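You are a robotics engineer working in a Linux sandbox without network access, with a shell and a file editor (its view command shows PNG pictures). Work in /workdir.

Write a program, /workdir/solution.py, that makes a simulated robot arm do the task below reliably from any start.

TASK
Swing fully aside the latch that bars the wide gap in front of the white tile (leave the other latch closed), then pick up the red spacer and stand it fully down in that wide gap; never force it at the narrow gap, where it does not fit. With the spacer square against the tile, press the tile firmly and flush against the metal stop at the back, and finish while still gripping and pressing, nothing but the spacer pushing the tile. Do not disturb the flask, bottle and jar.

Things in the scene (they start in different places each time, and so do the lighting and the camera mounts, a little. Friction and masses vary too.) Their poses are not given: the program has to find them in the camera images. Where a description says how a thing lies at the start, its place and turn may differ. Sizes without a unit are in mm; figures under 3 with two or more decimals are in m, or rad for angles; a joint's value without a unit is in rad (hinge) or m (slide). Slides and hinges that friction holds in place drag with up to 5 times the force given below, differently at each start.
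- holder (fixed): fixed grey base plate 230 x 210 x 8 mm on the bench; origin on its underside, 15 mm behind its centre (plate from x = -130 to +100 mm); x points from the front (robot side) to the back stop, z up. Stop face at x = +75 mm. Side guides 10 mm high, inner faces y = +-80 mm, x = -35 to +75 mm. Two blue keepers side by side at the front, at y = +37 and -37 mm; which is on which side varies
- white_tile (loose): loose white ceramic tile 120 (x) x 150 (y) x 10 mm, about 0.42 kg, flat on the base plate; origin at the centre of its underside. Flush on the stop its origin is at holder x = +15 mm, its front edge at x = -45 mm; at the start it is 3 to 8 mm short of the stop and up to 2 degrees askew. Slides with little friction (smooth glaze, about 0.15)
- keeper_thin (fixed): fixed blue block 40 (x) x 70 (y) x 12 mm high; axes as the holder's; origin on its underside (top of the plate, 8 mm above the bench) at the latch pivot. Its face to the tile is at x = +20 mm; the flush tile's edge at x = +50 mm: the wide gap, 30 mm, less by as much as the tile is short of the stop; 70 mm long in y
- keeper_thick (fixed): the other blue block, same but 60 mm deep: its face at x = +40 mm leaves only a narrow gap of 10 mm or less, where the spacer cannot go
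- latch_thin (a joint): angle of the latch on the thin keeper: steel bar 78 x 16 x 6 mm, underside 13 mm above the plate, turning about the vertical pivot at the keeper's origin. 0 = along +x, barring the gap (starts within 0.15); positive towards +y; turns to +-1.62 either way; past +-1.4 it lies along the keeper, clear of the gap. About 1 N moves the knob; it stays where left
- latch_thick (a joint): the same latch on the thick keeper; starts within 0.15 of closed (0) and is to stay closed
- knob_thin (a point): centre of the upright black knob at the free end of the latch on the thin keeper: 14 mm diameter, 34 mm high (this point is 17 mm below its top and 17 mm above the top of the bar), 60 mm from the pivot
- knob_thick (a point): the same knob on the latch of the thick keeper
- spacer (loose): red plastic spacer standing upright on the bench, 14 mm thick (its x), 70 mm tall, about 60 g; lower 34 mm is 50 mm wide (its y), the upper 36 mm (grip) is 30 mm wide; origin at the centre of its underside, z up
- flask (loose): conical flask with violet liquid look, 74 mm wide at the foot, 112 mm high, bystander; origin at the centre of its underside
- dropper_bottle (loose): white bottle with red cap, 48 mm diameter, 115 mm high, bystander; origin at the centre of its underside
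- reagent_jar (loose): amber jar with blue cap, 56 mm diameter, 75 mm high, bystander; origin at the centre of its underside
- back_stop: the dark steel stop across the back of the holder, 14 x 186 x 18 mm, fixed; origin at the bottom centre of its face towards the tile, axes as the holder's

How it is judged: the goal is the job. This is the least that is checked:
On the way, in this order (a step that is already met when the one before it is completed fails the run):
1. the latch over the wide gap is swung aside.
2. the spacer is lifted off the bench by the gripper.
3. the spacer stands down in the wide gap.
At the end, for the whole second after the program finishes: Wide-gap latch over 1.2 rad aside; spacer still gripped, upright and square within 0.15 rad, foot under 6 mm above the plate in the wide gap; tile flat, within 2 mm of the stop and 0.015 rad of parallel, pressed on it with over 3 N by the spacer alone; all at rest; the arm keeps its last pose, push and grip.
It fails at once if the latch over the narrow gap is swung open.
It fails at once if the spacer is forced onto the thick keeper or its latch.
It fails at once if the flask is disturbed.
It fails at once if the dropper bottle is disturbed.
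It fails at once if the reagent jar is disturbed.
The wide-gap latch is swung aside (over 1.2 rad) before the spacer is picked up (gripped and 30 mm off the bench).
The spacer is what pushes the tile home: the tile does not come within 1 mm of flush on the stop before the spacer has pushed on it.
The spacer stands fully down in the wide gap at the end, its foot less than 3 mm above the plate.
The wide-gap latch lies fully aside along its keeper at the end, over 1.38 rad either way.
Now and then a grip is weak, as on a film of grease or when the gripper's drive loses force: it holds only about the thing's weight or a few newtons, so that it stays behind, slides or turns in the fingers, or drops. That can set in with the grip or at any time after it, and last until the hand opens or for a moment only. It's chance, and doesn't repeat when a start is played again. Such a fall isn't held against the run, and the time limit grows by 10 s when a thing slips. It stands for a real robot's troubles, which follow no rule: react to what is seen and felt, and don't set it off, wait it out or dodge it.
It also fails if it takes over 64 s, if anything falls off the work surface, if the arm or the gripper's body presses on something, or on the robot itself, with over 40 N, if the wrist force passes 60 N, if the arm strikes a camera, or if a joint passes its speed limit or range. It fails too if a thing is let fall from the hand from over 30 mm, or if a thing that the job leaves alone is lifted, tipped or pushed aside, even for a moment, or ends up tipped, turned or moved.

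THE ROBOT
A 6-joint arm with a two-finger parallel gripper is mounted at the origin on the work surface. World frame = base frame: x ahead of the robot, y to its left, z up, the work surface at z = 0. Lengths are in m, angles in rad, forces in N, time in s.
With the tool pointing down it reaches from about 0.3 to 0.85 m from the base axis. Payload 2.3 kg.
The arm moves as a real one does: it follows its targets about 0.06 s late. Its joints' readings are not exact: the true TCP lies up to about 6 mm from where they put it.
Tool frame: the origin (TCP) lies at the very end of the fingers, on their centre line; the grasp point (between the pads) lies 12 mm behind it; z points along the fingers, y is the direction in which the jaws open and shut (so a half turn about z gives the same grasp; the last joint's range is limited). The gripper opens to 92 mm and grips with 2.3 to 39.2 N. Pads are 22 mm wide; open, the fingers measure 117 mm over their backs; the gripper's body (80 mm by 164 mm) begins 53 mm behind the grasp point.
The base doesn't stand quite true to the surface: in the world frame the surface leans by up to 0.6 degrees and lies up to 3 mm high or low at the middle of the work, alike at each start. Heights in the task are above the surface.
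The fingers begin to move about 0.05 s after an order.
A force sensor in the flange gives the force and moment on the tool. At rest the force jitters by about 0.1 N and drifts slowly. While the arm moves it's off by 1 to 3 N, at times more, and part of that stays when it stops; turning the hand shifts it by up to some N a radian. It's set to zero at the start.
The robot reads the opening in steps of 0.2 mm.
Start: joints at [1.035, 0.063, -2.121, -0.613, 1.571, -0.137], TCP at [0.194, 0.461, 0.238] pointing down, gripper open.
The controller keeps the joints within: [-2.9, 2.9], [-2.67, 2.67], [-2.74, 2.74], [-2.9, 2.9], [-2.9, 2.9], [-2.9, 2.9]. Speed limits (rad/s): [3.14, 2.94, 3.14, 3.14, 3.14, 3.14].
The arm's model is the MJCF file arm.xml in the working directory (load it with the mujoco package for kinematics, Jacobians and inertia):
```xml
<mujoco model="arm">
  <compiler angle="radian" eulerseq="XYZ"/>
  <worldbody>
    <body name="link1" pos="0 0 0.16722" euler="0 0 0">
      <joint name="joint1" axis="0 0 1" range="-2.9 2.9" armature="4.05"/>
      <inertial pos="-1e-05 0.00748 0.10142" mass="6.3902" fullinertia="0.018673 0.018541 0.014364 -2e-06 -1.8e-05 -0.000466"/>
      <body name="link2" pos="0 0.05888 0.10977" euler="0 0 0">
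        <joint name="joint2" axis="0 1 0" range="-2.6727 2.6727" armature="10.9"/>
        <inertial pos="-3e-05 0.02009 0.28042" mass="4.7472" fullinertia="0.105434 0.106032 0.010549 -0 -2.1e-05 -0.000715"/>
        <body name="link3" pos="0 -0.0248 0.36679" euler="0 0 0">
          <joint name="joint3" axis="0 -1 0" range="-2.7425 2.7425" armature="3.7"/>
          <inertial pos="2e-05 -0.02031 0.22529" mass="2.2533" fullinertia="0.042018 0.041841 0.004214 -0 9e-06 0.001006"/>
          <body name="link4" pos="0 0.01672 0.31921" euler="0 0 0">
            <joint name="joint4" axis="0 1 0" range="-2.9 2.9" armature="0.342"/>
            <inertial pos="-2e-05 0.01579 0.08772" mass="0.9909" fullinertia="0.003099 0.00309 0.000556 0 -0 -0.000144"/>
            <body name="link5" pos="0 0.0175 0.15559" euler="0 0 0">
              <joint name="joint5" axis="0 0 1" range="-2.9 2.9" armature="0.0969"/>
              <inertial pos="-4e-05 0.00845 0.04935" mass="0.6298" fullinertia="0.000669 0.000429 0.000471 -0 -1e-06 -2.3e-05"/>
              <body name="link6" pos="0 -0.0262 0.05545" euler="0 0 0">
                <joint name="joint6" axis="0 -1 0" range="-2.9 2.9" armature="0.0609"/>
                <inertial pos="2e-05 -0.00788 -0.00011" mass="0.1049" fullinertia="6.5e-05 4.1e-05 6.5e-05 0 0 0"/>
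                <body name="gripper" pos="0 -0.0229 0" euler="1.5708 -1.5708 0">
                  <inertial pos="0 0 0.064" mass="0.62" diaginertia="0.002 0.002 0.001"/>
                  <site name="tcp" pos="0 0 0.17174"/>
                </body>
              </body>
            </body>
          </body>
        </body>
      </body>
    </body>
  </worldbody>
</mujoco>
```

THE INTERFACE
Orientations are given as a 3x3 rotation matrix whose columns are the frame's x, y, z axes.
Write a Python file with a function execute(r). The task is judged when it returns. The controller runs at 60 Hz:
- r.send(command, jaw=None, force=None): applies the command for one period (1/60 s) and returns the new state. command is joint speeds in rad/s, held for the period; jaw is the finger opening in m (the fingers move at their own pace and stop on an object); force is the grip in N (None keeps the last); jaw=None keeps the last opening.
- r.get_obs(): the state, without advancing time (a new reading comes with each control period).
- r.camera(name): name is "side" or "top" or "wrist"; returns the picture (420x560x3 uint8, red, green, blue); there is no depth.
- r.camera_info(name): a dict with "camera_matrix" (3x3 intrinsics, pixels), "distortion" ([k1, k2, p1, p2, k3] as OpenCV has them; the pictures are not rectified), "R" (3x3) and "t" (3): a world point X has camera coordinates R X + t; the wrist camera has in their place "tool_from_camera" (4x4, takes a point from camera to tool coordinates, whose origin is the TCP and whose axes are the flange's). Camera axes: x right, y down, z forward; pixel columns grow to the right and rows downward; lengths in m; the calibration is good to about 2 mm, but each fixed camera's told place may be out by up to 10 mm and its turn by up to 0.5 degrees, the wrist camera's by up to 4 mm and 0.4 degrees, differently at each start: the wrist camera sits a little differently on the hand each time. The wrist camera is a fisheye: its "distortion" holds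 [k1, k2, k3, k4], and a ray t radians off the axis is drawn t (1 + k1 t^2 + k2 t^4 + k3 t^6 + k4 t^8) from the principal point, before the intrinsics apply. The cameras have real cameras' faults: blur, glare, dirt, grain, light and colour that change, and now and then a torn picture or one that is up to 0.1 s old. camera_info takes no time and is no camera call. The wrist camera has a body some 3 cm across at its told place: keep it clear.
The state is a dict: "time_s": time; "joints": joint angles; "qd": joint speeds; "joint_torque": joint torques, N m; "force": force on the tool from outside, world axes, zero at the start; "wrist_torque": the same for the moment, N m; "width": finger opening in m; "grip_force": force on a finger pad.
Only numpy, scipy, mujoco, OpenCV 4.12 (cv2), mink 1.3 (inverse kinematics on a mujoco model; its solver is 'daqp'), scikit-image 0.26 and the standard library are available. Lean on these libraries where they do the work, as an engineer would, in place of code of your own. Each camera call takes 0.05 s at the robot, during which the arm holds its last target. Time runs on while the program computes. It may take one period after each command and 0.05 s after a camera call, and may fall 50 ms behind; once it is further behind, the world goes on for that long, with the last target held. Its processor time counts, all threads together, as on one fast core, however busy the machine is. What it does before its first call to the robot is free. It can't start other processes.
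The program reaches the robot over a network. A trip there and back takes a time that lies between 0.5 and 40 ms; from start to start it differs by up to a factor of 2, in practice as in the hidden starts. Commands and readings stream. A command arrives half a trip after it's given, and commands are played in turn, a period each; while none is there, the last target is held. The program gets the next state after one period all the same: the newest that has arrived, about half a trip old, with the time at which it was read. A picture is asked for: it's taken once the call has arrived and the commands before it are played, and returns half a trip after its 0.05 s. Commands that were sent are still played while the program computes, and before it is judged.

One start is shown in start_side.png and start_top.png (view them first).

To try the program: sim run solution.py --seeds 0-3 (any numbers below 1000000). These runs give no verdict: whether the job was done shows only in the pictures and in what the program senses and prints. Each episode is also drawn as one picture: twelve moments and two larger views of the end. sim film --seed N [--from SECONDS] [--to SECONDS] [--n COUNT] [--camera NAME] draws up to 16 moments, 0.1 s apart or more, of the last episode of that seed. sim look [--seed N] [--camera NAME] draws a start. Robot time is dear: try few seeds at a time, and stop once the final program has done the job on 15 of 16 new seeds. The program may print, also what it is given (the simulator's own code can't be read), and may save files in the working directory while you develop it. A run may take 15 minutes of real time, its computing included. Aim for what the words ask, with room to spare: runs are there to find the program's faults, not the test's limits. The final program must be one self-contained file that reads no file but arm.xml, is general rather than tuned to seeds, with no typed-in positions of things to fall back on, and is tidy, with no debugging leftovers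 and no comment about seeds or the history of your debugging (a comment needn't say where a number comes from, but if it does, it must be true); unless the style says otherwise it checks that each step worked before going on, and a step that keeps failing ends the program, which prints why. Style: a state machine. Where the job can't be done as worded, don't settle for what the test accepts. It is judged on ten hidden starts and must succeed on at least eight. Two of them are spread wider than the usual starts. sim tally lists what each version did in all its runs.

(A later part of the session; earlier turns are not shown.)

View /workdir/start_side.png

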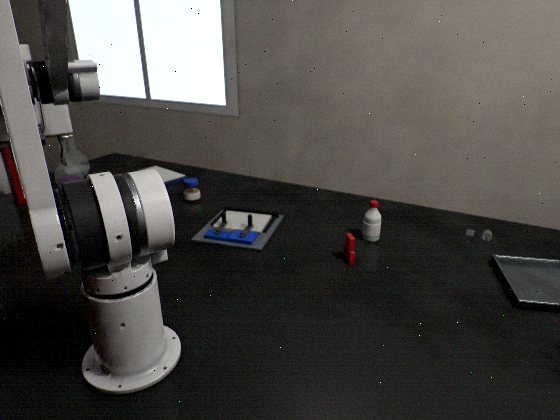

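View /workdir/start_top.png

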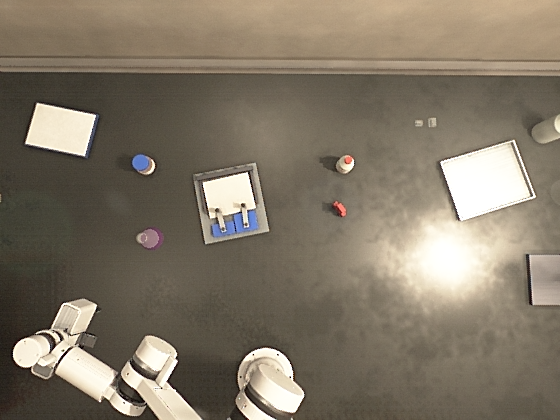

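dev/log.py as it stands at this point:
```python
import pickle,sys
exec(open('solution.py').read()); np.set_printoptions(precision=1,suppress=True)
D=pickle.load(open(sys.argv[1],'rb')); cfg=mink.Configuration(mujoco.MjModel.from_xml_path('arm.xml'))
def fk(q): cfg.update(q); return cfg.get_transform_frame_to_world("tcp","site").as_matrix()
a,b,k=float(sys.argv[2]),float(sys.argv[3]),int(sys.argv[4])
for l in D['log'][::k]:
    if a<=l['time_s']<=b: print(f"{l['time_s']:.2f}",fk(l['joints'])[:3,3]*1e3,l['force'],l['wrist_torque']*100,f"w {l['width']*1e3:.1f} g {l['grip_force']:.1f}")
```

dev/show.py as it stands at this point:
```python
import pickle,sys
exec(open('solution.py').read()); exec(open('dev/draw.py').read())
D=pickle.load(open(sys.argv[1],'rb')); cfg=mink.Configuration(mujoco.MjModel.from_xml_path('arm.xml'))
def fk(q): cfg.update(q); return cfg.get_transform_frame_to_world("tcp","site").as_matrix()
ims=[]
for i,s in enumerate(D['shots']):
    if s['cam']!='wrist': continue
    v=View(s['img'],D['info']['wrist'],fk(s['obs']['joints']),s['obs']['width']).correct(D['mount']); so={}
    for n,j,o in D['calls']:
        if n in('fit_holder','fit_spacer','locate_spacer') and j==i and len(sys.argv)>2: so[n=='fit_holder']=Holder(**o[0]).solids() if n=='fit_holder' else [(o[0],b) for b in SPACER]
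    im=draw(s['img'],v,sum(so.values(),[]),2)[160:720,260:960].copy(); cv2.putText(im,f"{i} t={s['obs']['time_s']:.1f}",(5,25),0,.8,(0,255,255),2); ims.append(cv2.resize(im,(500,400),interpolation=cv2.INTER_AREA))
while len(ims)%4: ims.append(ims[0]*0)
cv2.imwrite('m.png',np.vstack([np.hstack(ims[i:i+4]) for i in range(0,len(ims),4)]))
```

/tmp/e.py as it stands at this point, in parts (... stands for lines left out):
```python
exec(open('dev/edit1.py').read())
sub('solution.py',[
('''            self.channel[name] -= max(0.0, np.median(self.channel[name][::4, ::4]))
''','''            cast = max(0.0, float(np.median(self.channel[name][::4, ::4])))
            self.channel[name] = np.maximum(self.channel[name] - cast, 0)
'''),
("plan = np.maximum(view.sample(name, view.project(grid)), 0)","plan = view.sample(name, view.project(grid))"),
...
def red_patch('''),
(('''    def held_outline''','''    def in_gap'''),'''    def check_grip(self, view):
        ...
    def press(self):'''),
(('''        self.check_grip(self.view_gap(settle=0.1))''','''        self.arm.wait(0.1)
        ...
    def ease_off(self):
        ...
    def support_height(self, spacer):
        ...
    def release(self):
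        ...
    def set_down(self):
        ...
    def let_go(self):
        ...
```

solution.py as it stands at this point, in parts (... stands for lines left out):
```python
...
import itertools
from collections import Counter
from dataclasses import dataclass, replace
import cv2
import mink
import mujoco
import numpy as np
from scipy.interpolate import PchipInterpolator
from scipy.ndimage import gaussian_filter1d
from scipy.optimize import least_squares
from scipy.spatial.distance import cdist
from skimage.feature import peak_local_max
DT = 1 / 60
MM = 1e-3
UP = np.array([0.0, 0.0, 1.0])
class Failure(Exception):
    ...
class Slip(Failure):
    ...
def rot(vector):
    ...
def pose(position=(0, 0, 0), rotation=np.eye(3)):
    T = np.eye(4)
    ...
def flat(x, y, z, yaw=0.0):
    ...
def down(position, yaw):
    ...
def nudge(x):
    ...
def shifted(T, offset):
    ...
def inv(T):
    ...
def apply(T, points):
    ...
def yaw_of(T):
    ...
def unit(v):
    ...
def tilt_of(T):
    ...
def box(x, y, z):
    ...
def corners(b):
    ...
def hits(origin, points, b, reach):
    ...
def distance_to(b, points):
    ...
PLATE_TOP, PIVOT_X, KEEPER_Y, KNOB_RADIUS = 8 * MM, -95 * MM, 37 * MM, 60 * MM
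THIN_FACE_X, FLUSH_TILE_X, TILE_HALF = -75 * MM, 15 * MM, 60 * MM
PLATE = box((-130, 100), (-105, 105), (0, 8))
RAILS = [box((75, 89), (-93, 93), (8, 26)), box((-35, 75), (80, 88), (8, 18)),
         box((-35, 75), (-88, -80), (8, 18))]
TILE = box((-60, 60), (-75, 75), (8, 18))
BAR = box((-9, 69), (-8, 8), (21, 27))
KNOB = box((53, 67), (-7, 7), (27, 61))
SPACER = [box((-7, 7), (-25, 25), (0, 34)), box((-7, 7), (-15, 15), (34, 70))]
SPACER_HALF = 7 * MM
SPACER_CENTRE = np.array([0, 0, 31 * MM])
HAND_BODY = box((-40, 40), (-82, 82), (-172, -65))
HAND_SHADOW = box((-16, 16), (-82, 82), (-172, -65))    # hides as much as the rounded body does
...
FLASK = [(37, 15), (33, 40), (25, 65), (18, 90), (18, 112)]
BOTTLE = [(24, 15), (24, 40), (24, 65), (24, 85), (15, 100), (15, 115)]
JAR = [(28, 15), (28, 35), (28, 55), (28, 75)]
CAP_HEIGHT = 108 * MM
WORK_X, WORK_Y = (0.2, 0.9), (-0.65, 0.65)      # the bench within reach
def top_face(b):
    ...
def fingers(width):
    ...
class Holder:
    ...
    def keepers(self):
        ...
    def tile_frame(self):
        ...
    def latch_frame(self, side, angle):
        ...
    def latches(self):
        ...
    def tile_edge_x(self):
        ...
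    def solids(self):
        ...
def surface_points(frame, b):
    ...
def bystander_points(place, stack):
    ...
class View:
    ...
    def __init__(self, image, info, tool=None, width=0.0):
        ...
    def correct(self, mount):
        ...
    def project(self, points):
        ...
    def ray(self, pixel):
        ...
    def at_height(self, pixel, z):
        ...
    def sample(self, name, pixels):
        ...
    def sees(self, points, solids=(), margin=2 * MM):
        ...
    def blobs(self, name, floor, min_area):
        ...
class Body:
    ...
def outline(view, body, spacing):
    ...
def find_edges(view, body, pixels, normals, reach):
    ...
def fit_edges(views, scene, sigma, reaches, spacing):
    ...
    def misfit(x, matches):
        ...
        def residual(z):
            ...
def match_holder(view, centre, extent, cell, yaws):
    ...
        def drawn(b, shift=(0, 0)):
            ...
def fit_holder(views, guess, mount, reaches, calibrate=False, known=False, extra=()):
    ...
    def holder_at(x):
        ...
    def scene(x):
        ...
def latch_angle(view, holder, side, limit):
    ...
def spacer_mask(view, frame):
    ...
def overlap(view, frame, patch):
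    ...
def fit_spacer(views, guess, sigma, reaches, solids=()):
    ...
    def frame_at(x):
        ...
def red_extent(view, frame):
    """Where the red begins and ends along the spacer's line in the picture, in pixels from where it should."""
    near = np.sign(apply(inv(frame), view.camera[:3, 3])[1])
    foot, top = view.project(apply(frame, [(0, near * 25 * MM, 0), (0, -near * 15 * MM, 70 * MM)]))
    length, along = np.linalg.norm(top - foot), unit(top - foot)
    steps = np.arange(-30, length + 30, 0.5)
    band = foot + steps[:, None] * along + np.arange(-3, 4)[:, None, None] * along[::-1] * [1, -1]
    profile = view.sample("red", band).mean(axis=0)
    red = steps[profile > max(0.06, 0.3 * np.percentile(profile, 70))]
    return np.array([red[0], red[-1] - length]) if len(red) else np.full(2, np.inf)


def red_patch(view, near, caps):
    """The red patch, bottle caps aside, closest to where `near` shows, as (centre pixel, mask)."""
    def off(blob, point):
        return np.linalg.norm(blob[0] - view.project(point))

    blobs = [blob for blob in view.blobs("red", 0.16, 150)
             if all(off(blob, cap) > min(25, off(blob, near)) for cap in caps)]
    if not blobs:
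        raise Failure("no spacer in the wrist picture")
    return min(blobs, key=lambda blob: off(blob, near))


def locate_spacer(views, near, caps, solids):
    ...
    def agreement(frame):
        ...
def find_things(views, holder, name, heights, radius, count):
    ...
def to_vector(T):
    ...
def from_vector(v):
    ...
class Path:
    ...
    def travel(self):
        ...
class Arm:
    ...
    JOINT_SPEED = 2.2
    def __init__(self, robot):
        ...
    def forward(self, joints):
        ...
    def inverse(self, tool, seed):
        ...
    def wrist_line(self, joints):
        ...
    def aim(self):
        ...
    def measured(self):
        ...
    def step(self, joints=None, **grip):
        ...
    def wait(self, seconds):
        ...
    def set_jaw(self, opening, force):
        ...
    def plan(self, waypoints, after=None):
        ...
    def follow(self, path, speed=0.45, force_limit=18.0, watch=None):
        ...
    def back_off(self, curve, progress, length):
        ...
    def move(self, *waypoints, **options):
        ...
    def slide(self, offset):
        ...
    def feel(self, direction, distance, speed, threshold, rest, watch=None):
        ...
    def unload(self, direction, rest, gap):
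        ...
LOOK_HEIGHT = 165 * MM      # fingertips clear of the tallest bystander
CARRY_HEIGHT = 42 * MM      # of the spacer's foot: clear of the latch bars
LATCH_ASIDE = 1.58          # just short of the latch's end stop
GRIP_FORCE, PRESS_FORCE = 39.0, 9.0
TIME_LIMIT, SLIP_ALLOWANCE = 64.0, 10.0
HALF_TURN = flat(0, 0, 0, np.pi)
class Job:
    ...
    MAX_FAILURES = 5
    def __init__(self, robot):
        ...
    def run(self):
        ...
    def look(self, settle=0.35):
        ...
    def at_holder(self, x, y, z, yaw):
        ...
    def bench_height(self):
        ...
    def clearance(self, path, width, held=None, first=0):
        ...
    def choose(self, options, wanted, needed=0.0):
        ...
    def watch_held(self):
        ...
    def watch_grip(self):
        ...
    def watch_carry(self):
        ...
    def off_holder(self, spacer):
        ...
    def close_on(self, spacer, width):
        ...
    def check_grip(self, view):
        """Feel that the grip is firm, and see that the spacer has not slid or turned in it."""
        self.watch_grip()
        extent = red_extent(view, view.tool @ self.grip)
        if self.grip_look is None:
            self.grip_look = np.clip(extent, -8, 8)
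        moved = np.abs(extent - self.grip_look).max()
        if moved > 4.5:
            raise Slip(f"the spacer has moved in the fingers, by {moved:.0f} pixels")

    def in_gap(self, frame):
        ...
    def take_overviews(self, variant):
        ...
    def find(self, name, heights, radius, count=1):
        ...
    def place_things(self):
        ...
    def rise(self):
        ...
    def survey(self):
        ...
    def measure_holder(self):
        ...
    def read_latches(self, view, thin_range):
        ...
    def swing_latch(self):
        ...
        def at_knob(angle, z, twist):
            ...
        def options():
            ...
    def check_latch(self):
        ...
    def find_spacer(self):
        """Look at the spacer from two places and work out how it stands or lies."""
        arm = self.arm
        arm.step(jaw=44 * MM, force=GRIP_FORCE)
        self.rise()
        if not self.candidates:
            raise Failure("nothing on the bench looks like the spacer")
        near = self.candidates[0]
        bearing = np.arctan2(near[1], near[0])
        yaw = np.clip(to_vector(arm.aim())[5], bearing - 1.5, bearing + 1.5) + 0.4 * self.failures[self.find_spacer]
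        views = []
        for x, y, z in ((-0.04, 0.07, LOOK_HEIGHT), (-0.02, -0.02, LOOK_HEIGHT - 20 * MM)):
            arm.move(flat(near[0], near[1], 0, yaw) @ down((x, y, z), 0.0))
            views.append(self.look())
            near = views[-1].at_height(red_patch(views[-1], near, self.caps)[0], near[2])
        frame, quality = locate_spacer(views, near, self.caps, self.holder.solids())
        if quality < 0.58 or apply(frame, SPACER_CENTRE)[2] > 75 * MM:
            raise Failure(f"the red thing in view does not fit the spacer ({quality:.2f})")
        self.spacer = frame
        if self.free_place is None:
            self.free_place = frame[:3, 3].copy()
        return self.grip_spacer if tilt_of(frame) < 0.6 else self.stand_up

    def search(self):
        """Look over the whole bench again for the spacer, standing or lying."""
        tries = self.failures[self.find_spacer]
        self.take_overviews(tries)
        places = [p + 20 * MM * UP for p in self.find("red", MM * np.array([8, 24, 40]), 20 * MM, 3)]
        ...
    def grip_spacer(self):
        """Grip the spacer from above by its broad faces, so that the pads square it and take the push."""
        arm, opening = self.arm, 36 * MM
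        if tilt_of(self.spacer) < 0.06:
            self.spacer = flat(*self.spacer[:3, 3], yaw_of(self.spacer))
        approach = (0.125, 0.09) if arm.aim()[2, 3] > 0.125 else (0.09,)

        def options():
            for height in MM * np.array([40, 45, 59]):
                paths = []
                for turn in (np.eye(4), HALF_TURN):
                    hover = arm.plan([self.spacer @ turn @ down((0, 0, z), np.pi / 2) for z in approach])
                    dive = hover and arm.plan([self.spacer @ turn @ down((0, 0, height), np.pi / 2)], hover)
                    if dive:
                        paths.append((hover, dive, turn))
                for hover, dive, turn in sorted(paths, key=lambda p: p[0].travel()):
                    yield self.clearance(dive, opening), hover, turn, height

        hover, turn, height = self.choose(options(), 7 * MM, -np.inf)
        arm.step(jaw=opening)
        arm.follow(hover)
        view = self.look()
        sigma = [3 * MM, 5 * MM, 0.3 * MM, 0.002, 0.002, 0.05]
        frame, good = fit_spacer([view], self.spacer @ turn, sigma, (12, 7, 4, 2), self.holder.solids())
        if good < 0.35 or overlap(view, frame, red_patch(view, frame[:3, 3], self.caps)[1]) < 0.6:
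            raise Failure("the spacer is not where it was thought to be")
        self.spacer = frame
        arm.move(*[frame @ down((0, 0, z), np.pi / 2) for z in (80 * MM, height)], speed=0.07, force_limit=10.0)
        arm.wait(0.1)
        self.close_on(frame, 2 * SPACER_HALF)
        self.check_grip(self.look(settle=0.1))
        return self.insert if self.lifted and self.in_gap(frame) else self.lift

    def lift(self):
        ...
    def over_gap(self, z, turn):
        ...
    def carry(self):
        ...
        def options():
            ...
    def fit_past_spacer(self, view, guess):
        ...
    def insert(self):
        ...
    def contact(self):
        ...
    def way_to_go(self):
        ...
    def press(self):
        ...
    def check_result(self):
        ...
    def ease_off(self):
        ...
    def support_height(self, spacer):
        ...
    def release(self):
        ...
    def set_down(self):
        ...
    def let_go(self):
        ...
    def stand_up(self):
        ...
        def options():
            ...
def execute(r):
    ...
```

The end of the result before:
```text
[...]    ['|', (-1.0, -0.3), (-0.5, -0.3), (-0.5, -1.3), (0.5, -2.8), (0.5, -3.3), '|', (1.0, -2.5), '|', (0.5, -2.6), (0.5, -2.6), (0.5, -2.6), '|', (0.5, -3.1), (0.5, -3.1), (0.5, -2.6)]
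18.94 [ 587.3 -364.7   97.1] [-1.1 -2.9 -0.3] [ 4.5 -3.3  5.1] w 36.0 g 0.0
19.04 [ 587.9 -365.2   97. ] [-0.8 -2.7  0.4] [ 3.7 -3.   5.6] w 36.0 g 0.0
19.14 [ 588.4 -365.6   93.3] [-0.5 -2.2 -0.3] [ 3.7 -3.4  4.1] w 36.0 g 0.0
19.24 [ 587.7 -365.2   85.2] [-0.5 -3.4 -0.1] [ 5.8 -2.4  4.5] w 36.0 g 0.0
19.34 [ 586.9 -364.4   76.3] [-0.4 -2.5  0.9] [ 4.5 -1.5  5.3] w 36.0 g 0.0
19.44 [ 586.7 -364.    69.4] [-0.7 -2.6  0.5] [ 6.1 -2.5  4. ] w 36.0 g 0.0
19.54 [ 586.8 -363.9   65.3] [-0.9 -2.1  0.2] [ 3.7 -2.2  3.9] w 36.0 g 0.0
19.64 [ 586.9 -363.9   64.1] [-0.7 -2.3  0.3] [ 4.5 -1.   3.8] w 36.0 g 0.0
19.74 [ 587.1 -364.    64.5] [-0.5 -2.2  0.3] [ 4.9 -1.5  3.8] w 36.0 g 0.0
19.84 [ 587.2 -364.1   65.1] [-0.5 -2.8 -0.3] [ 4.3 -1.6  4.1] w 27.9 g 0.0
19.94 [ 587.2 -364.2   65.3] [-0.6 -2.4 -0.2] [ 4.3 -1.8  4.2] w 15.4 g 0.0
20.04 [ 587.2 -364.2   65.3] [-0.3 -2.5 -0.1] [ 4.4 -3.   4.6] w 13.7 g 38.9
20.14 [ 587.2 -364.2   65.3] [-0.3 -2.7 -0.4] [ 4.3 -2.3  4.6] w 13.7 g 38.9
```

```bash
cd /workdir; cp solution.py /tmp/keep.py; python - <<'E'
exec(open('dev/edit1.py').read())
sub('solution.py',[(('''    red = steps[profile >''','''

def red_patch'''),'''    rise = gaussian_filter1d(profile, 2, order=1)
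    if min(rise.max(), -rise.min()) < 0.006:
        return np.full(2, np.inf)
    half = len(steps) // 2
    return np.array([steps[np.argmax(rise[:half] > 0.5 * rise[:half].max())],
                     steps[-1 - np.argmax(rise[:half:-1] < 0.5 * rise[half:].min())] - length])
''')])
E
python dev/refit.py | grep "'|'"
```

```text
   ['|', (0.0, 1.6), (0.0, 1.6), (0.0, 2.6), (1.0, 0.6), (0.0, 2.1)]
   ['|', (0.0, 1.8), (0.0, 1.3), (0.0, 1.3), (0.5, -0.7), (0.0, -0.2)]
   ['|', (-2.0, 1.1), (-1.5, 1.1), (-2.0, 1.1), (-1.0, -0.9), (0.0, 0.1)]
   ['|', (0.0, 1.4), (0.5, 0.9), (-1.0, 0.9), (0.0, -0.1), (0.5, -0.6)]
   ['|', (-1.0, 2.3), (-0.5, 2.3), (-0.5, 2.3), (0.0, 0.3), (-1.0, 1.3)]
   ['|', (-11.0, -4.3), (-4.0, -4.3), (-3.5, -4.3), (-2.0, -5.8), (7.5, -5.3), '|', (-0.5, -0.3), (0.0, -0.3), (11.5, 0.2)]
   ['|', (-2.0, -2.1), (-2.0, -2.1), (-1.5, -1.6), (-1.0, -3.1), (-1.5, -1.6)]
   ['|', (-1.0, 1.7), (-1.0, 1.7), (0.0, 1.7), (0.0, 1.7), (-0.5, 1.7)]
   ['|', (-2.5, -0.5), (-1.5, -0.5), (-2.0, -1.5), (-1.5, -2.5), '|', (1.5, 4.4), (1.5, 4.4), (1.5, 4.4)]
   ['|', (-0.5, 2.3), (-0.5, 2.3), (0.0, 3.3), (0.5, 1.8), '|', (1.5, 5.1), (1.5, 5.1), '|', (0.5, 2.8), '|', (0.5, 2.2), (0.5, 2.2), (0.0, 2.2)]
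   ['|', (-2.0, 1.2), (-1.5, 1.2), (-2.0, 0.2), (-1.0, -1.3), (-1.5, -2.3), '|', (-1.0, -1.5), '|', (-1.5, -1.6), (-1.5, -1.6), (-1.5, -1.6), '|', (-1.5, -1.6), (-1.5, -1.6), (-1.5, -1.6)]
```

```bash
cd /workdir; cp /tmp/keep.py solution.py; python - <<'E'
exec(open('dev/edit1.py').read())
sub('solution.py',[
('''        moved = np.abs(extent - self.grip_look).max()
        if moved > 4.5:
            raise Slip(f"the spacer has moved in the fingers, by {moved:.0f} pixels")''','''        foot, top = np.abs(extent - self.grip_look)
        if foot > 7 or top > 5:
            raise Slip(f"the spacer has moved in the fingers, by {max(foot, top):.0f} pixels")'''),
("0.3 * MM, 0.002, 0.002, 0.05]","0.3 * MM, 0.002, 0.002, 0.005]"),
("self.caps)[1]) < 0.6:","self.caps)[1]) < 0.5:"),
('''        self.spacer = frame
        if self.free_place is None:
            self.free_place = frame[:3, 3].copy()
''','''        if self.free_place is None:
            self.free_place = frame[:3, 3].copy()
        if tilt_of(frame) < 0.1:
            frame = flat(*frame[:3, 3], yaw_of(frame))
            plate = self.holder.frame[2, 3] + PLATE_TOP
            if not self.off_holder(frame) and abs(frame[2, 3] - plate) < 6.5 * MM:
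                frame[2, 3] = plate     # in the gap its foot shows poorly
        self.spacer = frame
'''),
('''        if tilt_of(self.spacer) < 0.06:
            self.spacer = flat(*self.spacer[:3, 3], yaw_of(self.spacer))
''',''),
])
E
cat > dev/drop.py <<'E'

_carry=Job.carry
def carry(s):
    if not getattr(s,'dropped',0):
        s.dropped=1; st=s.arm.step; t0=s.arm.state['time_s']+np.random.default_rng().uniform(*DROP)
        def step(j=None,**k):
            t=s.arm.state['time_s']
            if t0<t<t0+.15: k=dict(jaw=0.03)
            elif t0+.15<=t<t0+.25: k=dict(jaw=0.0)
            st(j,**k)
        s.arm.step=step
    return _carry(s)
Job.carry=carry
E
(cat solution.py dev/tail.py dev/drop.py; echo "DROP=(0.5,1.6)") > dev/rund.py; sim run dev/rund.py --seeds 23,12,14,21 | grep -v -e match_holder -e find_things -e fit_holder
```

```text
seed 23: ran (48.42 s, 1.4 s of it while the program computed)
  peaks (forces smoothed over 0.04 s; joint_speed as a share of its limit): {'wrist_N': 5.85, 'joint_speed': 0.68}
  printed:
      0.0 s  survey
      3.8 s  measure_holder
      7.9 s  swing_latch
                . clearances [211.15]
     13.7 s  check_latch
     15.1 s  find_spacer
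                . fit_spacer good 0.97
                . locate_spacer [ 489.6  -324.22    9.9 ] yaw 0.60 tilt 0.01 q 0.95
     18.5 s  grip_spacer
                . clearances [74.13]
                . fit_spacer good 0.99
                . red_extent [-1.   -0.91]
     21.6 s  lift
                . red_extent [-1.   -0.91]
     22.6 s  carry
                . clearances [41.82]
             failed: the grip has gone weak
     24.1 s  let_go
     26.3 s  find_spacer
             failed: the arm cannot reach the pose
     27.1 s  search
     30.5 s  find_spacer
             failed: the arm cannot reach the pose
     30.7 s  search
     33.7 s  find_spacer
             failed: the arm cannot reach the pose
     33.8 s  search
     36.6 s  find_spacer
                . fit_spacer good 0.00
                . fit_spacer good 0.00
                . fit_spacer good 0.00
                . locate_spacer [773.85 548.95 315.66] yaw 0.00 tilt 0.00 q 0.00
             failed: the red thing in view does not fit the spacer (0.00)
     39.6 s  search
     43.3 s  find_spacer
             failed: the arm cannot reach the pose
    Giving up, out of tries or time: find_spacer failed because the arm cannot reach the pose.
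    data/r_2148617.pkl
seed 12: ran (44.62 s, 1.53 s of it while the program computed)
  peaks (forces smoothed over 0.04 s; joint_speed as a share of its limit): {'wrist_N': 6.81, 'joint_speed': 0.68}
  printed:
      0.0 s  survey
      3.8 s  measure_holder
      8.0 s  swing_latch
                . clearances [132.74]
     13.6 s  check_latch
     15.0 s  find_spacer
                . fit_spacer good 0.99
                . locate_spacer [ 480.52 -416.06    7.96] yaw 1.82 tilt 0.03 q 0.96
     19.1 s  grip_spacer
                . clearances [105.]
                . fit_spacer good 0.96
                . red_extent [ 0. -1.]
     22.1 s  lift
                . red_extent [ 0.  -0.5]
     23.2 s  carry
                . clearances [44.05]
             failed: the grip has gone weak
     24.9 s  let_go
     27.1 s  find_spacer
                . fit_spacer good 0.36
                . fit_spacer good 0.98
                . locate_spacer [ 398.3  -105.98   16.88] yaw -1.84 tilt 1.59 q 0.97
     30.6 s  stand_up
                . clearances []
             failed: no clear way for the hand
     30.6 s  let_go
     30.6 s  find_spacer
                . fit_spacer good 0.35
                . fit_spacer good 0.98
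                . locate_spacer [ 398.33 -105.98   16.95] yaw -1.85 tilt 1.59 q 0.97
     33.5 s  stand_up
                . clearances []
             failed: no clear way for the hand
     33.5 s  let_go
     33.5 s  find_spacer
                . fit_spacer good 0.36
                . fit_spacer good 0.98
                . locate_spacer [ 398.28 -106.     16.73] yaw -1.89 tilt 1.58 q 0.97
     36.4 s  stand_up
                . clearances []
             failed: no clear way for the hand
     36.4 s  let_go
     36.4 s  find_spacer
                . fit_spacer good 0.37
                . fit_spacer good 0.98
                . locate_spacer [ 398.29 -106.     16.74] yaw -1.90 tilt 1.58 q 0.97
     39.2 s  stand_up
                . clearances []
             failed: no clear way for the hand
     39.2 s  let_go
     39.2 s  find_spacer
                . fit_spacer good 0.37
                . fit_spacer good 0.97
                . locate_spacer [ 398.3 -106.    16.8] yaw -1.86 tilt 1.59 q 0.97
     42.1 s  stand_up
                . clearances []
             failed: no clear way for the hand
    Giving up, out of tries or time: stand_up failed because no clear way for the hand.
    data/r_2148601.pkl
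seed 14: ran (63.31 s, 1.21 s of it while the program computed)
  peaks (forces smoothed over 0.04 s; joint_speed as a share of its limit): {'wrist_N': 12.32, 'joint_speed': 0.73}
  printed:
      0.0 s  survey
      3.8 s  measure_holder
      7.6 s  swing_latch
                . clearances [116.53]
     13.1 s  check_latch
     14.5 s  find_spacer
                . fit_spacer good 0.99
                . locate_spacer [ 419.14 -333.35    8.36] yaw 0.82 tilt 0.00 q 0.97
     18.0 s  grip_spacer
                . clearances [98.26]
                . fit_spacer good 1.00
                . red_extent [-1.  -0.4]
     21.5 s  lift
                . red_extent [-0.5 -0.9]
     22.6 s  carry
                . clearances [44.05]
             failed: the grip has gone weak
     23.5 s  let_go
     25.8 s  find_spacer
                . fit_spacer good 0.24
                . fit_spacer good 0.94
                . locate_spacer [ 421.53 -211.     13.4 ] yaw -0.61 tilt 1.53 q 0.95
     29.1 s  stand_up
                . clearances [25.84]
     38.1 s  grip_spacer
                . clearances [102.77]
                . fit_spacer good 0.53
             failed: the grip has gone weak
     41.2 s  let_go
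     41.7 s  grip_spacer
                . clearances [102.41]
                . fit_spacer good 0.97
                . red_extent [-1.   -0.86]
     44.5 s  lift
             failed: the grip has gone weak
     44.9 s  let_go
     46.6 s  grip_spacer
                . clearances [102.27]
                . fit_spacer good 1.00
                . red_extent [-1.   -1.38]
     49.5 s  lift
                . red_extent [-0.5  -0.88]
     50.5 s  carry
                . clearances [44.05]
                . red_extent [-0.5  -1.88]
     53.3 s  insert
                . red_extent [ 0.5  -1.88]
     56.3 s  press
     60.7 s  check_result
                . red_extent [ 0.   -1.88]
             push 9.1 N, 3.2 N on the foot, spacer -0.4 mm from home; the tile shows 0.6 mm short and -0.003 rad askew
    Done: the spacer presses the tile flush against the stop.
    after 1 s [8.8 3.4] 0.013816 39.05547916889191
    data/r_2148737.pkl
seed 21: ran (58.5 s, 1.25 s of it while the program computed)
  peaks (forces smoothed over 0.04 s; joint_speed as a share of its limit): {'wrist_N': 8.95, 'joint_speed': 0.69}
  printed:
      0.0 s  survey
      3.8 s  measure_holder
      7.6 s  swing_latch
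                . clearances [66.18]
     13.2 s  check_latch
     14.6 s  find_spacer
                . fit_spacer good 0.86
                . locate_spacer [ 325.78 -333.02    8.23] yaw 2.32 tilt 0.02 q 0.90
     18.1 s  grip_spacer
                . clearances [105.]
                . fit_spacer good 0.90
                . red_extent [-0.5  -1.13]
     21.1 s  lift
                . red_extent [-0.5  -1.13]
     22.2 s  carry
                . clearances [44.05]
             failed: the grip has gone weak
     23.4 s  let_go
     30.1 s  find_spacer
                . fit_spacer good 0.59
                . fit_spacer good 0.24
                . fit_spacer good 0.96
                . locate_spacer [ 388.7  -152.33   35.09] yaw 2.77 tilt 1.81 q 0.95
     33.7 s  stand_up
                . clearances [14.21]
     43.0 s  grip_spacer
                . clearances [105.]
                . fit_spacer good 0.98
                . red_extent [-0.5  -1.91]
     46.0 s  lift
                . red_extent [ 0.   -1.91]
     47.0 s  carry
                . clearances [44.05]
                . red_extent [ 0.   -1.91]
     50.2 s  insert
                . red_extent [ 0.5  -1.91]
     53.1 s  press
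     55.9 s  check_result
                . red_extent [ 0.   -1.91]
             push 9.0 N, 2.9 N on the foot, spacer -0.6 mm from home; the tile shows 0.4 mm short and -0.002 rad askew
    Done: the spacer presses the tile flush against the stop.
    after 1 s [8.9 2.9] 0.013816 38.97906482219696
    data/r_2148660.pkl
seed 12 drawn, picture: /workdir/pics/film_19_12.png
seed 14 drawn, picture: /workdir/pics/film_19_14.png
seed 21 drawn, picture: /workdir/pics/film_19_21.png
seed 23 drawn, picture: /workdir/pics/film_19_23.png
4 run
```

```bash
cd /workdir; python dev/log.py data/r_2148660.pkl 23 30.3 15; echo; python dev/log.py data/r_2148737.pkl 31 45 14; echo; python dev/log.py data/r_2148617.pkl 23.5 31 20; sim film --seed 14 --from 29 --to 42 --n 16 --camera side; python dev/show.py data/r_2148617.pkl
```

View /workdir/m.png

```text
23.13 [ 328.  -329.8  193.8] [ 1.4 -2.   2.8] [-20.1  -0.1   1. ] w 13.8 g 39.0
23.38 [ 331.8 -263.   186.4] [ 0.5  0.7 -0.3] [10.5  1.   2.5] w 27.3 g 0.0
23.63 [ 335.  -255.9  186.6] [ 0.2 -0.2  0.2] [-0.9  0.5  0.8] w 2.5 g 0.0
23.88 [ 333.8 -255.4  179. ] [ 0.1 -0.3  0.1] [-1.2  2.2  1. ] w 0.5 g 0.0
24.13 [ 333.8 -255.4  174. ] [ 0.5 -0.3  0.6] [-0.6  1.4  1.6] w 0.5 g 0.0
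24.38 [ 333.7 -255.3  168.4] [ 0.  -0.1  0.4] [-1.2  0.8  0.8] w 0.5 g 0.0
24.63 [ 333.7 -255.3  162.9] [ 0.1 -0.2  0.4] [-0.   1.3  2. ] w 0.5 g 0.0
24.88 [ 333.6 -255.3  157.4] [0.6 0.1 0.6] [-0.9  3.   0.8] w 0.5 g 0.0
25.13 [ 333.6 -255.3  151.9] [ 0.7 -0.4  0.6] [-1.   3.1  2.5] w 0.5 g 0.0
25.38 [ 333.8 -255.2  146.4] [ 0.3 -0.6  0.3] [-0.7  1.1  1.2] w 0.5 g 0.0
25.63 [ 333.8 -255.2  140.9] [ 0.5 -0.1  0.6] [-1.   3.   0.7] w 0.5 g 0.0
25.88 [ 333.8 -255.2  135.4] [0.4 0.  0.4] [-1.1  1.4  0.8] w 0.5 g 0.0
26.13 [ 333.8 -255.2  129.9] [ 0.3 -0.2  0.7] [-1.4  1.8  0.6] w 0.5 g 0.0
26.38 [ 333.8 -255.2  124.3] [ 0.2 -0.1  0.5] [-0.8  2.7  1.4] w 0.5 g 0.0
26.63 [ 333.8 -255.2  118.8] [ 0.6 -0.1  0.3] [-1.2  1.   0.8] w 0.5 g 0.0
26.88 [ 333.8 -255.2  113.3] [0.4 0.2 0.3] [-1.3  2.5  1.7] w 0.5 g 0.0
27.13 [ 333.8 -255.2  107.8] [-0.2 -0.4  0.9] [-0.6  2.5  2. ] w 0.5 g 0.0
27.38 [ 333.8 -255.2  102.3] [ 0.1 -0.8  0.4] [0.  1.9 3.1] w 0.5 g 0.0
27.63 [ 333.8 -255.2   96.8] [ 0.1 -0.6 -0.2] [0.1 0.5 2.2] w 0.5 g 0.0
27.88 [ 333.8 -255.2   91.3] [ 0.1 -0.1  0.4] [-0.3  2.   1.9] w 0.5 g 0.0
28.13 [ 333.8 -255.2   85.8] [ 0.8 -0.1  0.2] [-0.5  1.6  1.3] w 0.5 g 0.0
28.38 [ 333.8 -255.2   80.3] [ 0.4 -0.1  0.5] [-0.9  2.2  0.9] w 0.5 g 0.0
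28.63 [ 333.8 -255.2   74.8] [ 0.  -0.1  0.4] [-0.3  3.4  2. ] w 0.5 g 0.0
28.88 [ 333.8 -255.2   69.3] [ 0.4 -0.5  0.5] [-0.   1.7  1.5] w 0.5 g 0.0
29.13 [ 333.8 -255.2   63.8] [ 0.3 -0.4  0.2] [-0.2  1.   2.2] w 0.5 g 0.0
29.38 [ 333.8 -255.2   58.3] [ 0.4 -0.2  0.5] [-0.5  3.1  1.3] w 0.5 g 0.0
29.63 [ 333.7 -255.1   52.7] [ 0.6 -0.5  0.9] [-1.   2.2  1.4] w 0.5 g 0.0
29.88 [ 333.6 -255.    52.1] [ 0.  -0.1  0.6] [-0.6  1.2  1.4] w 25.4 g 0.0
30.13 [ 333.8 -255.1   52.4] [ 0.4 -0.1  0.1] [-1.1  1.3  0.2] w 36.0 g 0.0

31.23 [ 462.9 -180.9   25.1] [-0.1  0.8  0.1] [ 23.8 -26.    0.9] w 54.0 g 0.0
31.46 [ 462.8 -181.3   25.8] [0.1 0.1 0.1] [ 23.3 -24.6   0.8] w 54.0 g 0.0
31.69 [ 463.  -181.4   24.8] [0.2 0.6 0.4] [ 23.1 -24.2   1.4] w 54.0 g 0.0
31.93 [ 462.2 -181.2   20.6] [ 0.5  0.4 -0.1] [ 23.7 -24.4   1.5] w 54.0 g 0.0
32.16 [ 462.2 -181.2   17.8] [0.1 0.3 0.2] [ 23.6 -25.3  -0.3] w 54.0 g 0.0
32.39 [ 462.1 -181.2   15. ] [-0.3  1.3  3.5] [10.3 16.  -6.9] w 54.0 g 1.6
32.62 [ 462.3 -181.4   14.7] [-3.4  3.4  7.5] [ 19.8 107.  -51.1] w 54.0 g 3.9
32.86 [ 462.1 -181.3   15.2] [-0.3  0.7  0.2] [ 24.5 -11.4  -5.6] w 54.0 g 0.4
33.09 [ 462.3 -181.3   17. ] [ 0.3  0.3 -0.6] [ 24.1 -22.7   1. ] w 45.8 g 0.0
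33.33 [ 462.2 -181.2   16.9] [ 0.4  0.4 -1.2] [ 26.8 -27.1   1.1] w 28.9 g 38.7
33.56 [ 461.1 -180.9   21.9] [-0.2  0.7 -2. ] [ 33.1 -32.5  -1.2] w 28.9 g 38.7
33.79 [ 460.7 -180.8   51.2] [-0.1 -0.6 -1.4] [ 32.1 -31.7   0.3] w 28.9 g 38.7
34.02 [ 470.2 -180.6   94.4] [4.9 1.8 1.4] [ 31.9 -38.    6.1] w 28.9 g 38.7
34.26 [ 456.2 -182.5   94.4] [-0.8  2.1 -1.7] [ 7.7 -6.6  2.4] w 28.9 g 38.7
34.49 [ 450.9 -189.5  101.7] [1.9 0.5 0.8] [-18.   16.6   2.4] w 28.9 g 38.8
34.73 [ 446.1 -193.4  104.7] [ 1.  -0.3  0.1] [-30.6  27.4   4.4] w 28.9 g 38.8
34.96 [ 444.5 -194.3   77.6] [ 0.2  1.  -0.9] [-39.7  38.    3.1] w 28.9 g 38.8
35.19 [ 445.3 -193.6   66.2] [ 0.7  0.8 -0.3] [-40.4  34.9   1.6] w 28.9 g 38.8
35.42 [ 446.5 -194.1   68.4] [ 0.9  0.9 -0.3] [-36.9  34.4   2.6] w 28.9 g 38.8
35.66 [ 446.3 -193.7   63. ] [1.3 1.  0.8] [-38.5  34.9   2.3] w 28.9 g 38.8
35.89 [ 446.1 -193.4   60.3] [ 0.   0.8 -0.4] [-37.9  34.3   0.9] w 28.9 g 38.8
36.12 [ 446.2 -193.6   58.4] [ 0.6  1.  -0.4] [-38.4  34.8   2.9] w 28.9 g 38.8
36.36 [ 446.2 -193.5   56.1] [0.3 1.5 0.8] [-33.3  31.4   4.7] w 28.9 g 38.8
36.59 [ 446.6 -193.8   55.9] [0.3 1.5 1.6] [-15.5  17.8   8.3] w 28.9 g 38.8
36.83 [ 446.4 -193.9   56.3] [0.8 1.3 0.1] [-30.1  31.3   6.3] w 30.5 g 0.1
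37.06 [ 446.4 -193.8   56.2] [0.6 0.9 0.4] [-31.2  28.8   2.5] w 51.2 g 0.0
37.29 [ 446.  -193.4   56.1] [1.  0.6 0.5] [-30.   27.4   1.4] w 52.0 g 0.0
37.52 [ 436.7 -200.4   67. ] [-0.1  1.1  0.5] [-30.4  28.2   2.7] w 52.0 g 0.0
37.76 [ 427.9 -210.4  101.1] [0.9 1.1 0.2] [-29.7  27.4   2.4] w 52.0 g 0.0
37.99 [ 428.5 -210.9  139.3] [1.1 1.2 0.8] [-28.1  27.3   3.2] w 52.0 g 0.0
38.23 [ 428.2 -211.1  146.2] [0.9 0.4 0.5] [-32.1  31.1   2.4] w 47.6 g 0.0
38.46 [ 431.  -206.4  138.7] [ 1.9  1.4 -0.9] [-25.5  23.1   1.3] w 36.1 g 0.0
38.69 [ 439.7 -198.4  135. ] [1.2 1.3 1.4] [-14.3   8.5   2.7] w 36.0 g 0.0
38.92 [ 453.9 -192.3  133.2] [1.4 3.1 3.2] [  4.8 -11.2   2.5] w 36.0 g 0.0
39.16 [ 443.5 -189.8   89.4] [ 0.2  1.  -1.1] [-3.5 -0.2  0.5] w 36.0 g 0.0
39.39 [ 449.4 -194.2  102.7] [-0.3  0.5 -0.4] [-4.  -0.   1.2] w 36.0 g 0.0
39.67 [ 448.9 -193.7   98.5] [0.4 0.5 0.8] [-3.9 -0.5  0.3] w 36.0 g 0.0
39.91 [ 451.3 -190.7   87.9] [0.1 1.1 0.4] [-2.4 -0.6  1. ] w 36.0 g 0.0
40.14 [ 451.6 -190.8   72.2] [ 0.2  0.3 -0.4] [-3.7 -0.5  0.8] w 36.0 g 0.0
40.38 [ 451.  -190.4   57.1] [-0.4  0.9 -0.2] [-3.  -0.6  1. ] w 36.0 g 0.0
40.61 [ 450.9 -190.4   49. ] [-0.3  0.8  0.2] [-2.8 -0.8  0.2] w 36.0 g 0.0
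40.84 [ 451.2 -190.3   48.8] [-0.1  0.8  0.1] [-3.2  0.1  0.1] w 34.5 g 0.0
41.08 [ 451.3 -190.4   49. ] [0.2 1.  0.6] [-4.7 -4.   0.4] w 13.8 g 39.0
41.37 [ 451.3 -190.4   49. ] [0.  1.  0.1] [-3.8 -0.8  0.8] w 16.8 g 0.0
41.60 [ 451.3 -190.4   49. ] [0.1 0.8 0.1] [-4.1 -0.3  1. ] w 35.5 g 0.0
41.83 [ 451.4 -190.4   49.5] [0.4 0.8 0.1] [-4.1 -1.4  0.6] w 36.0 g 0.0
42.07 [ 450.9 -190.1   65.8] [-0.8  0.8 -0.4] [-4.7 -0.1  1.8] w 36.0 g 0.0
42.30 [ 451.2 -190.1   93. ] [ 0.4  0.9 -0.6] [-5.1  0.6  0.8] w 36.0 g 0.0
42.53 [ 451.8 -190.4  100.8] [-0.1  1.1 -0.5] [-4.8  0.3 -0.6] w 36.0 g 0.0
42.77 [ 450.7 -189.8   97.8] [-0.   0.7  0.1] [-3.1 -0.2  1.1] w 36.0 g 0.0
43.05 [ 451.7 -190.3   97.4] [-0.5  0.8 -0.1] [-3.4  0.2  0.9] w 36.0 g 0.0
43.28 [ 452.6 -190.9   86. ] [-0.2  0.1 -0.2] [-2.4 -1.3  0.8] w 36.0 g 0.0
43.52 [ 451.6 -190.3   69.3] [0.5 0.9 0.4] [-2.6 -0.9  1. ] w 36.0 g 0.0
43.75 [ 451.5 -190.3   55.3] [-0.1  0.9 -0.5] [-3.3 -1.2 -0.3] w 36.0 g 0.0
43.98 [ 451.5 -190.2   48.6] [ 0.1  0.6 -0.2] [-3.2 -1.4  0.7] w 36.0 g 0.0
44.22 [ 451.7 -190.3   49. ] [-0.1  0.8 -0.1] [-4.2 -1.6  0.3] w 29.8 g 0.0
44.45 [ 451.8 -190.3   49.1] [ 0.1  0.9 -0.3] [-3.8 -1.2  1.2] w 13.8 g 39.0
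44.73 [ 451.6 -190.2   50.3] [ 0.3  1.  -0.9] [-4.2 -0.   0.7] w 14.0 g 7.4
44.97 [ 453.3 -191.2   63.7] [-0.7  1.6 -0.1] [-4.8  2.2  1.5] w 14.0 g 4.3

23.60 [ 426.3 -148.5   89.8] [-1.  -2.5  0.4] [-0.3 -1.5  2.4] w 13.8 g 38.9
23.93 [395.1 -43.5  86.6] [-1.3 -1.8 -0.4] [5.7 8.6 4.5] w 20.1 g 0.0
24.27 [412.2 -18.6  87.3] [ 0.1 -1.   0.3] [-1.   0.5  2.2] w 2.5 g 0.0
24.60 [412.2 -19.4  79.2] [ 0.  -1.5  0.2] [-0.4 -0.   2.7] w 0.5 g 0.0
24.93 [412.4 -19.4  72.2] [-0.2 -1.5  0.3] [0.5 0.5 3.1] w 0.5 g 0.0
25.27 [412.4 -19.2  64.9] [ 0.3 -1.7  0.1] [0.3 0.1 2.1] w 0.5 g 0.0
25.60 [412.4 -19.   57.6] [-0.2 -1.   0.1] [1.3 0.3 2. ] w 0.5 g 0.0
25.93 [412.  -19.   53.2] [ 0.2 -1.   0.3] [1.8 0.8 2.6] w 16.8 g 0.0
26.27 [412.4 -19.1  53.9] [-0.2 -1.3  0.1] [0.4 0.7 3.9] w 36.0 g 0.0
26.60 [410.2 -18.6  71. ] [-0.4 -1.7 -0.3] [-2.  -2.7  2.9] w 44.0 g 0.0
26.93 [412.2 -19.  127. ] [ 0.9 -1.2 -0.8] [-1.6 -0.9  2.4] w 44.0 g 0.0
27.32 [411.5 -19.1 145.4] [ 0.1 -0.3 -0.3] [2.6 0.3 2.5] w 44.0 g 0.0
27.66 [428.6 -50.1 178.6] [-0.2 -0.4 -0.4] [-0.1 -0.9  4.3] w 44.0 g 0.0
27.99 [ 461.7 -108.   243.4] [-0.  -3.2 -0.4] [-2.1 -2.3  6.2] w 44.0 g 0.0
28.32 [ 487.4 -153.1  293.3] [-1.3 -3.7 -0.9] [-3.6 -2.   3.7] w 44.0 g 0.0
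28.66 [ 490.1 -159.8  299.5] [-1.7 -4.3 -0.4] [ 0.2 -1.1  5. ] w 44.0 g 0.0
29.04 [ 490.1 -141.4  300.2] [-2.2 -4.6  0.4] [-3.1 -1.9  2.8] w 44.0 g 0.0
29.38 [489.7 -52.3 301. ] [-3.5 -4.9 -0.3] [-1.4 -2.3  4.2] w 44.0 g 0.0
29.71 [488.2  67.9 300.4] [-1.1 -3.2 -0.8] [ 1.8 -1.6  4.6] w 44.0 g 0.0
30.04 [488.3 163.4 299.9] [-1.4 -4.4  0.9] [ 4.4 -1.8  4.6] w 44.0 g 0.0
30.38 [489.7 190.7 300.3] [-1.5 -4.3 -0.3] [-0.6 -0.9  3.9] w 44.0 g 0.0
30.90 [489.5 192.3 301. ] [-2.  -4.9 -0.5] [-3.1 -3.3  4.9] w 44.0 g 0.0
picture: /workdir/pics/part_0_14.png
```

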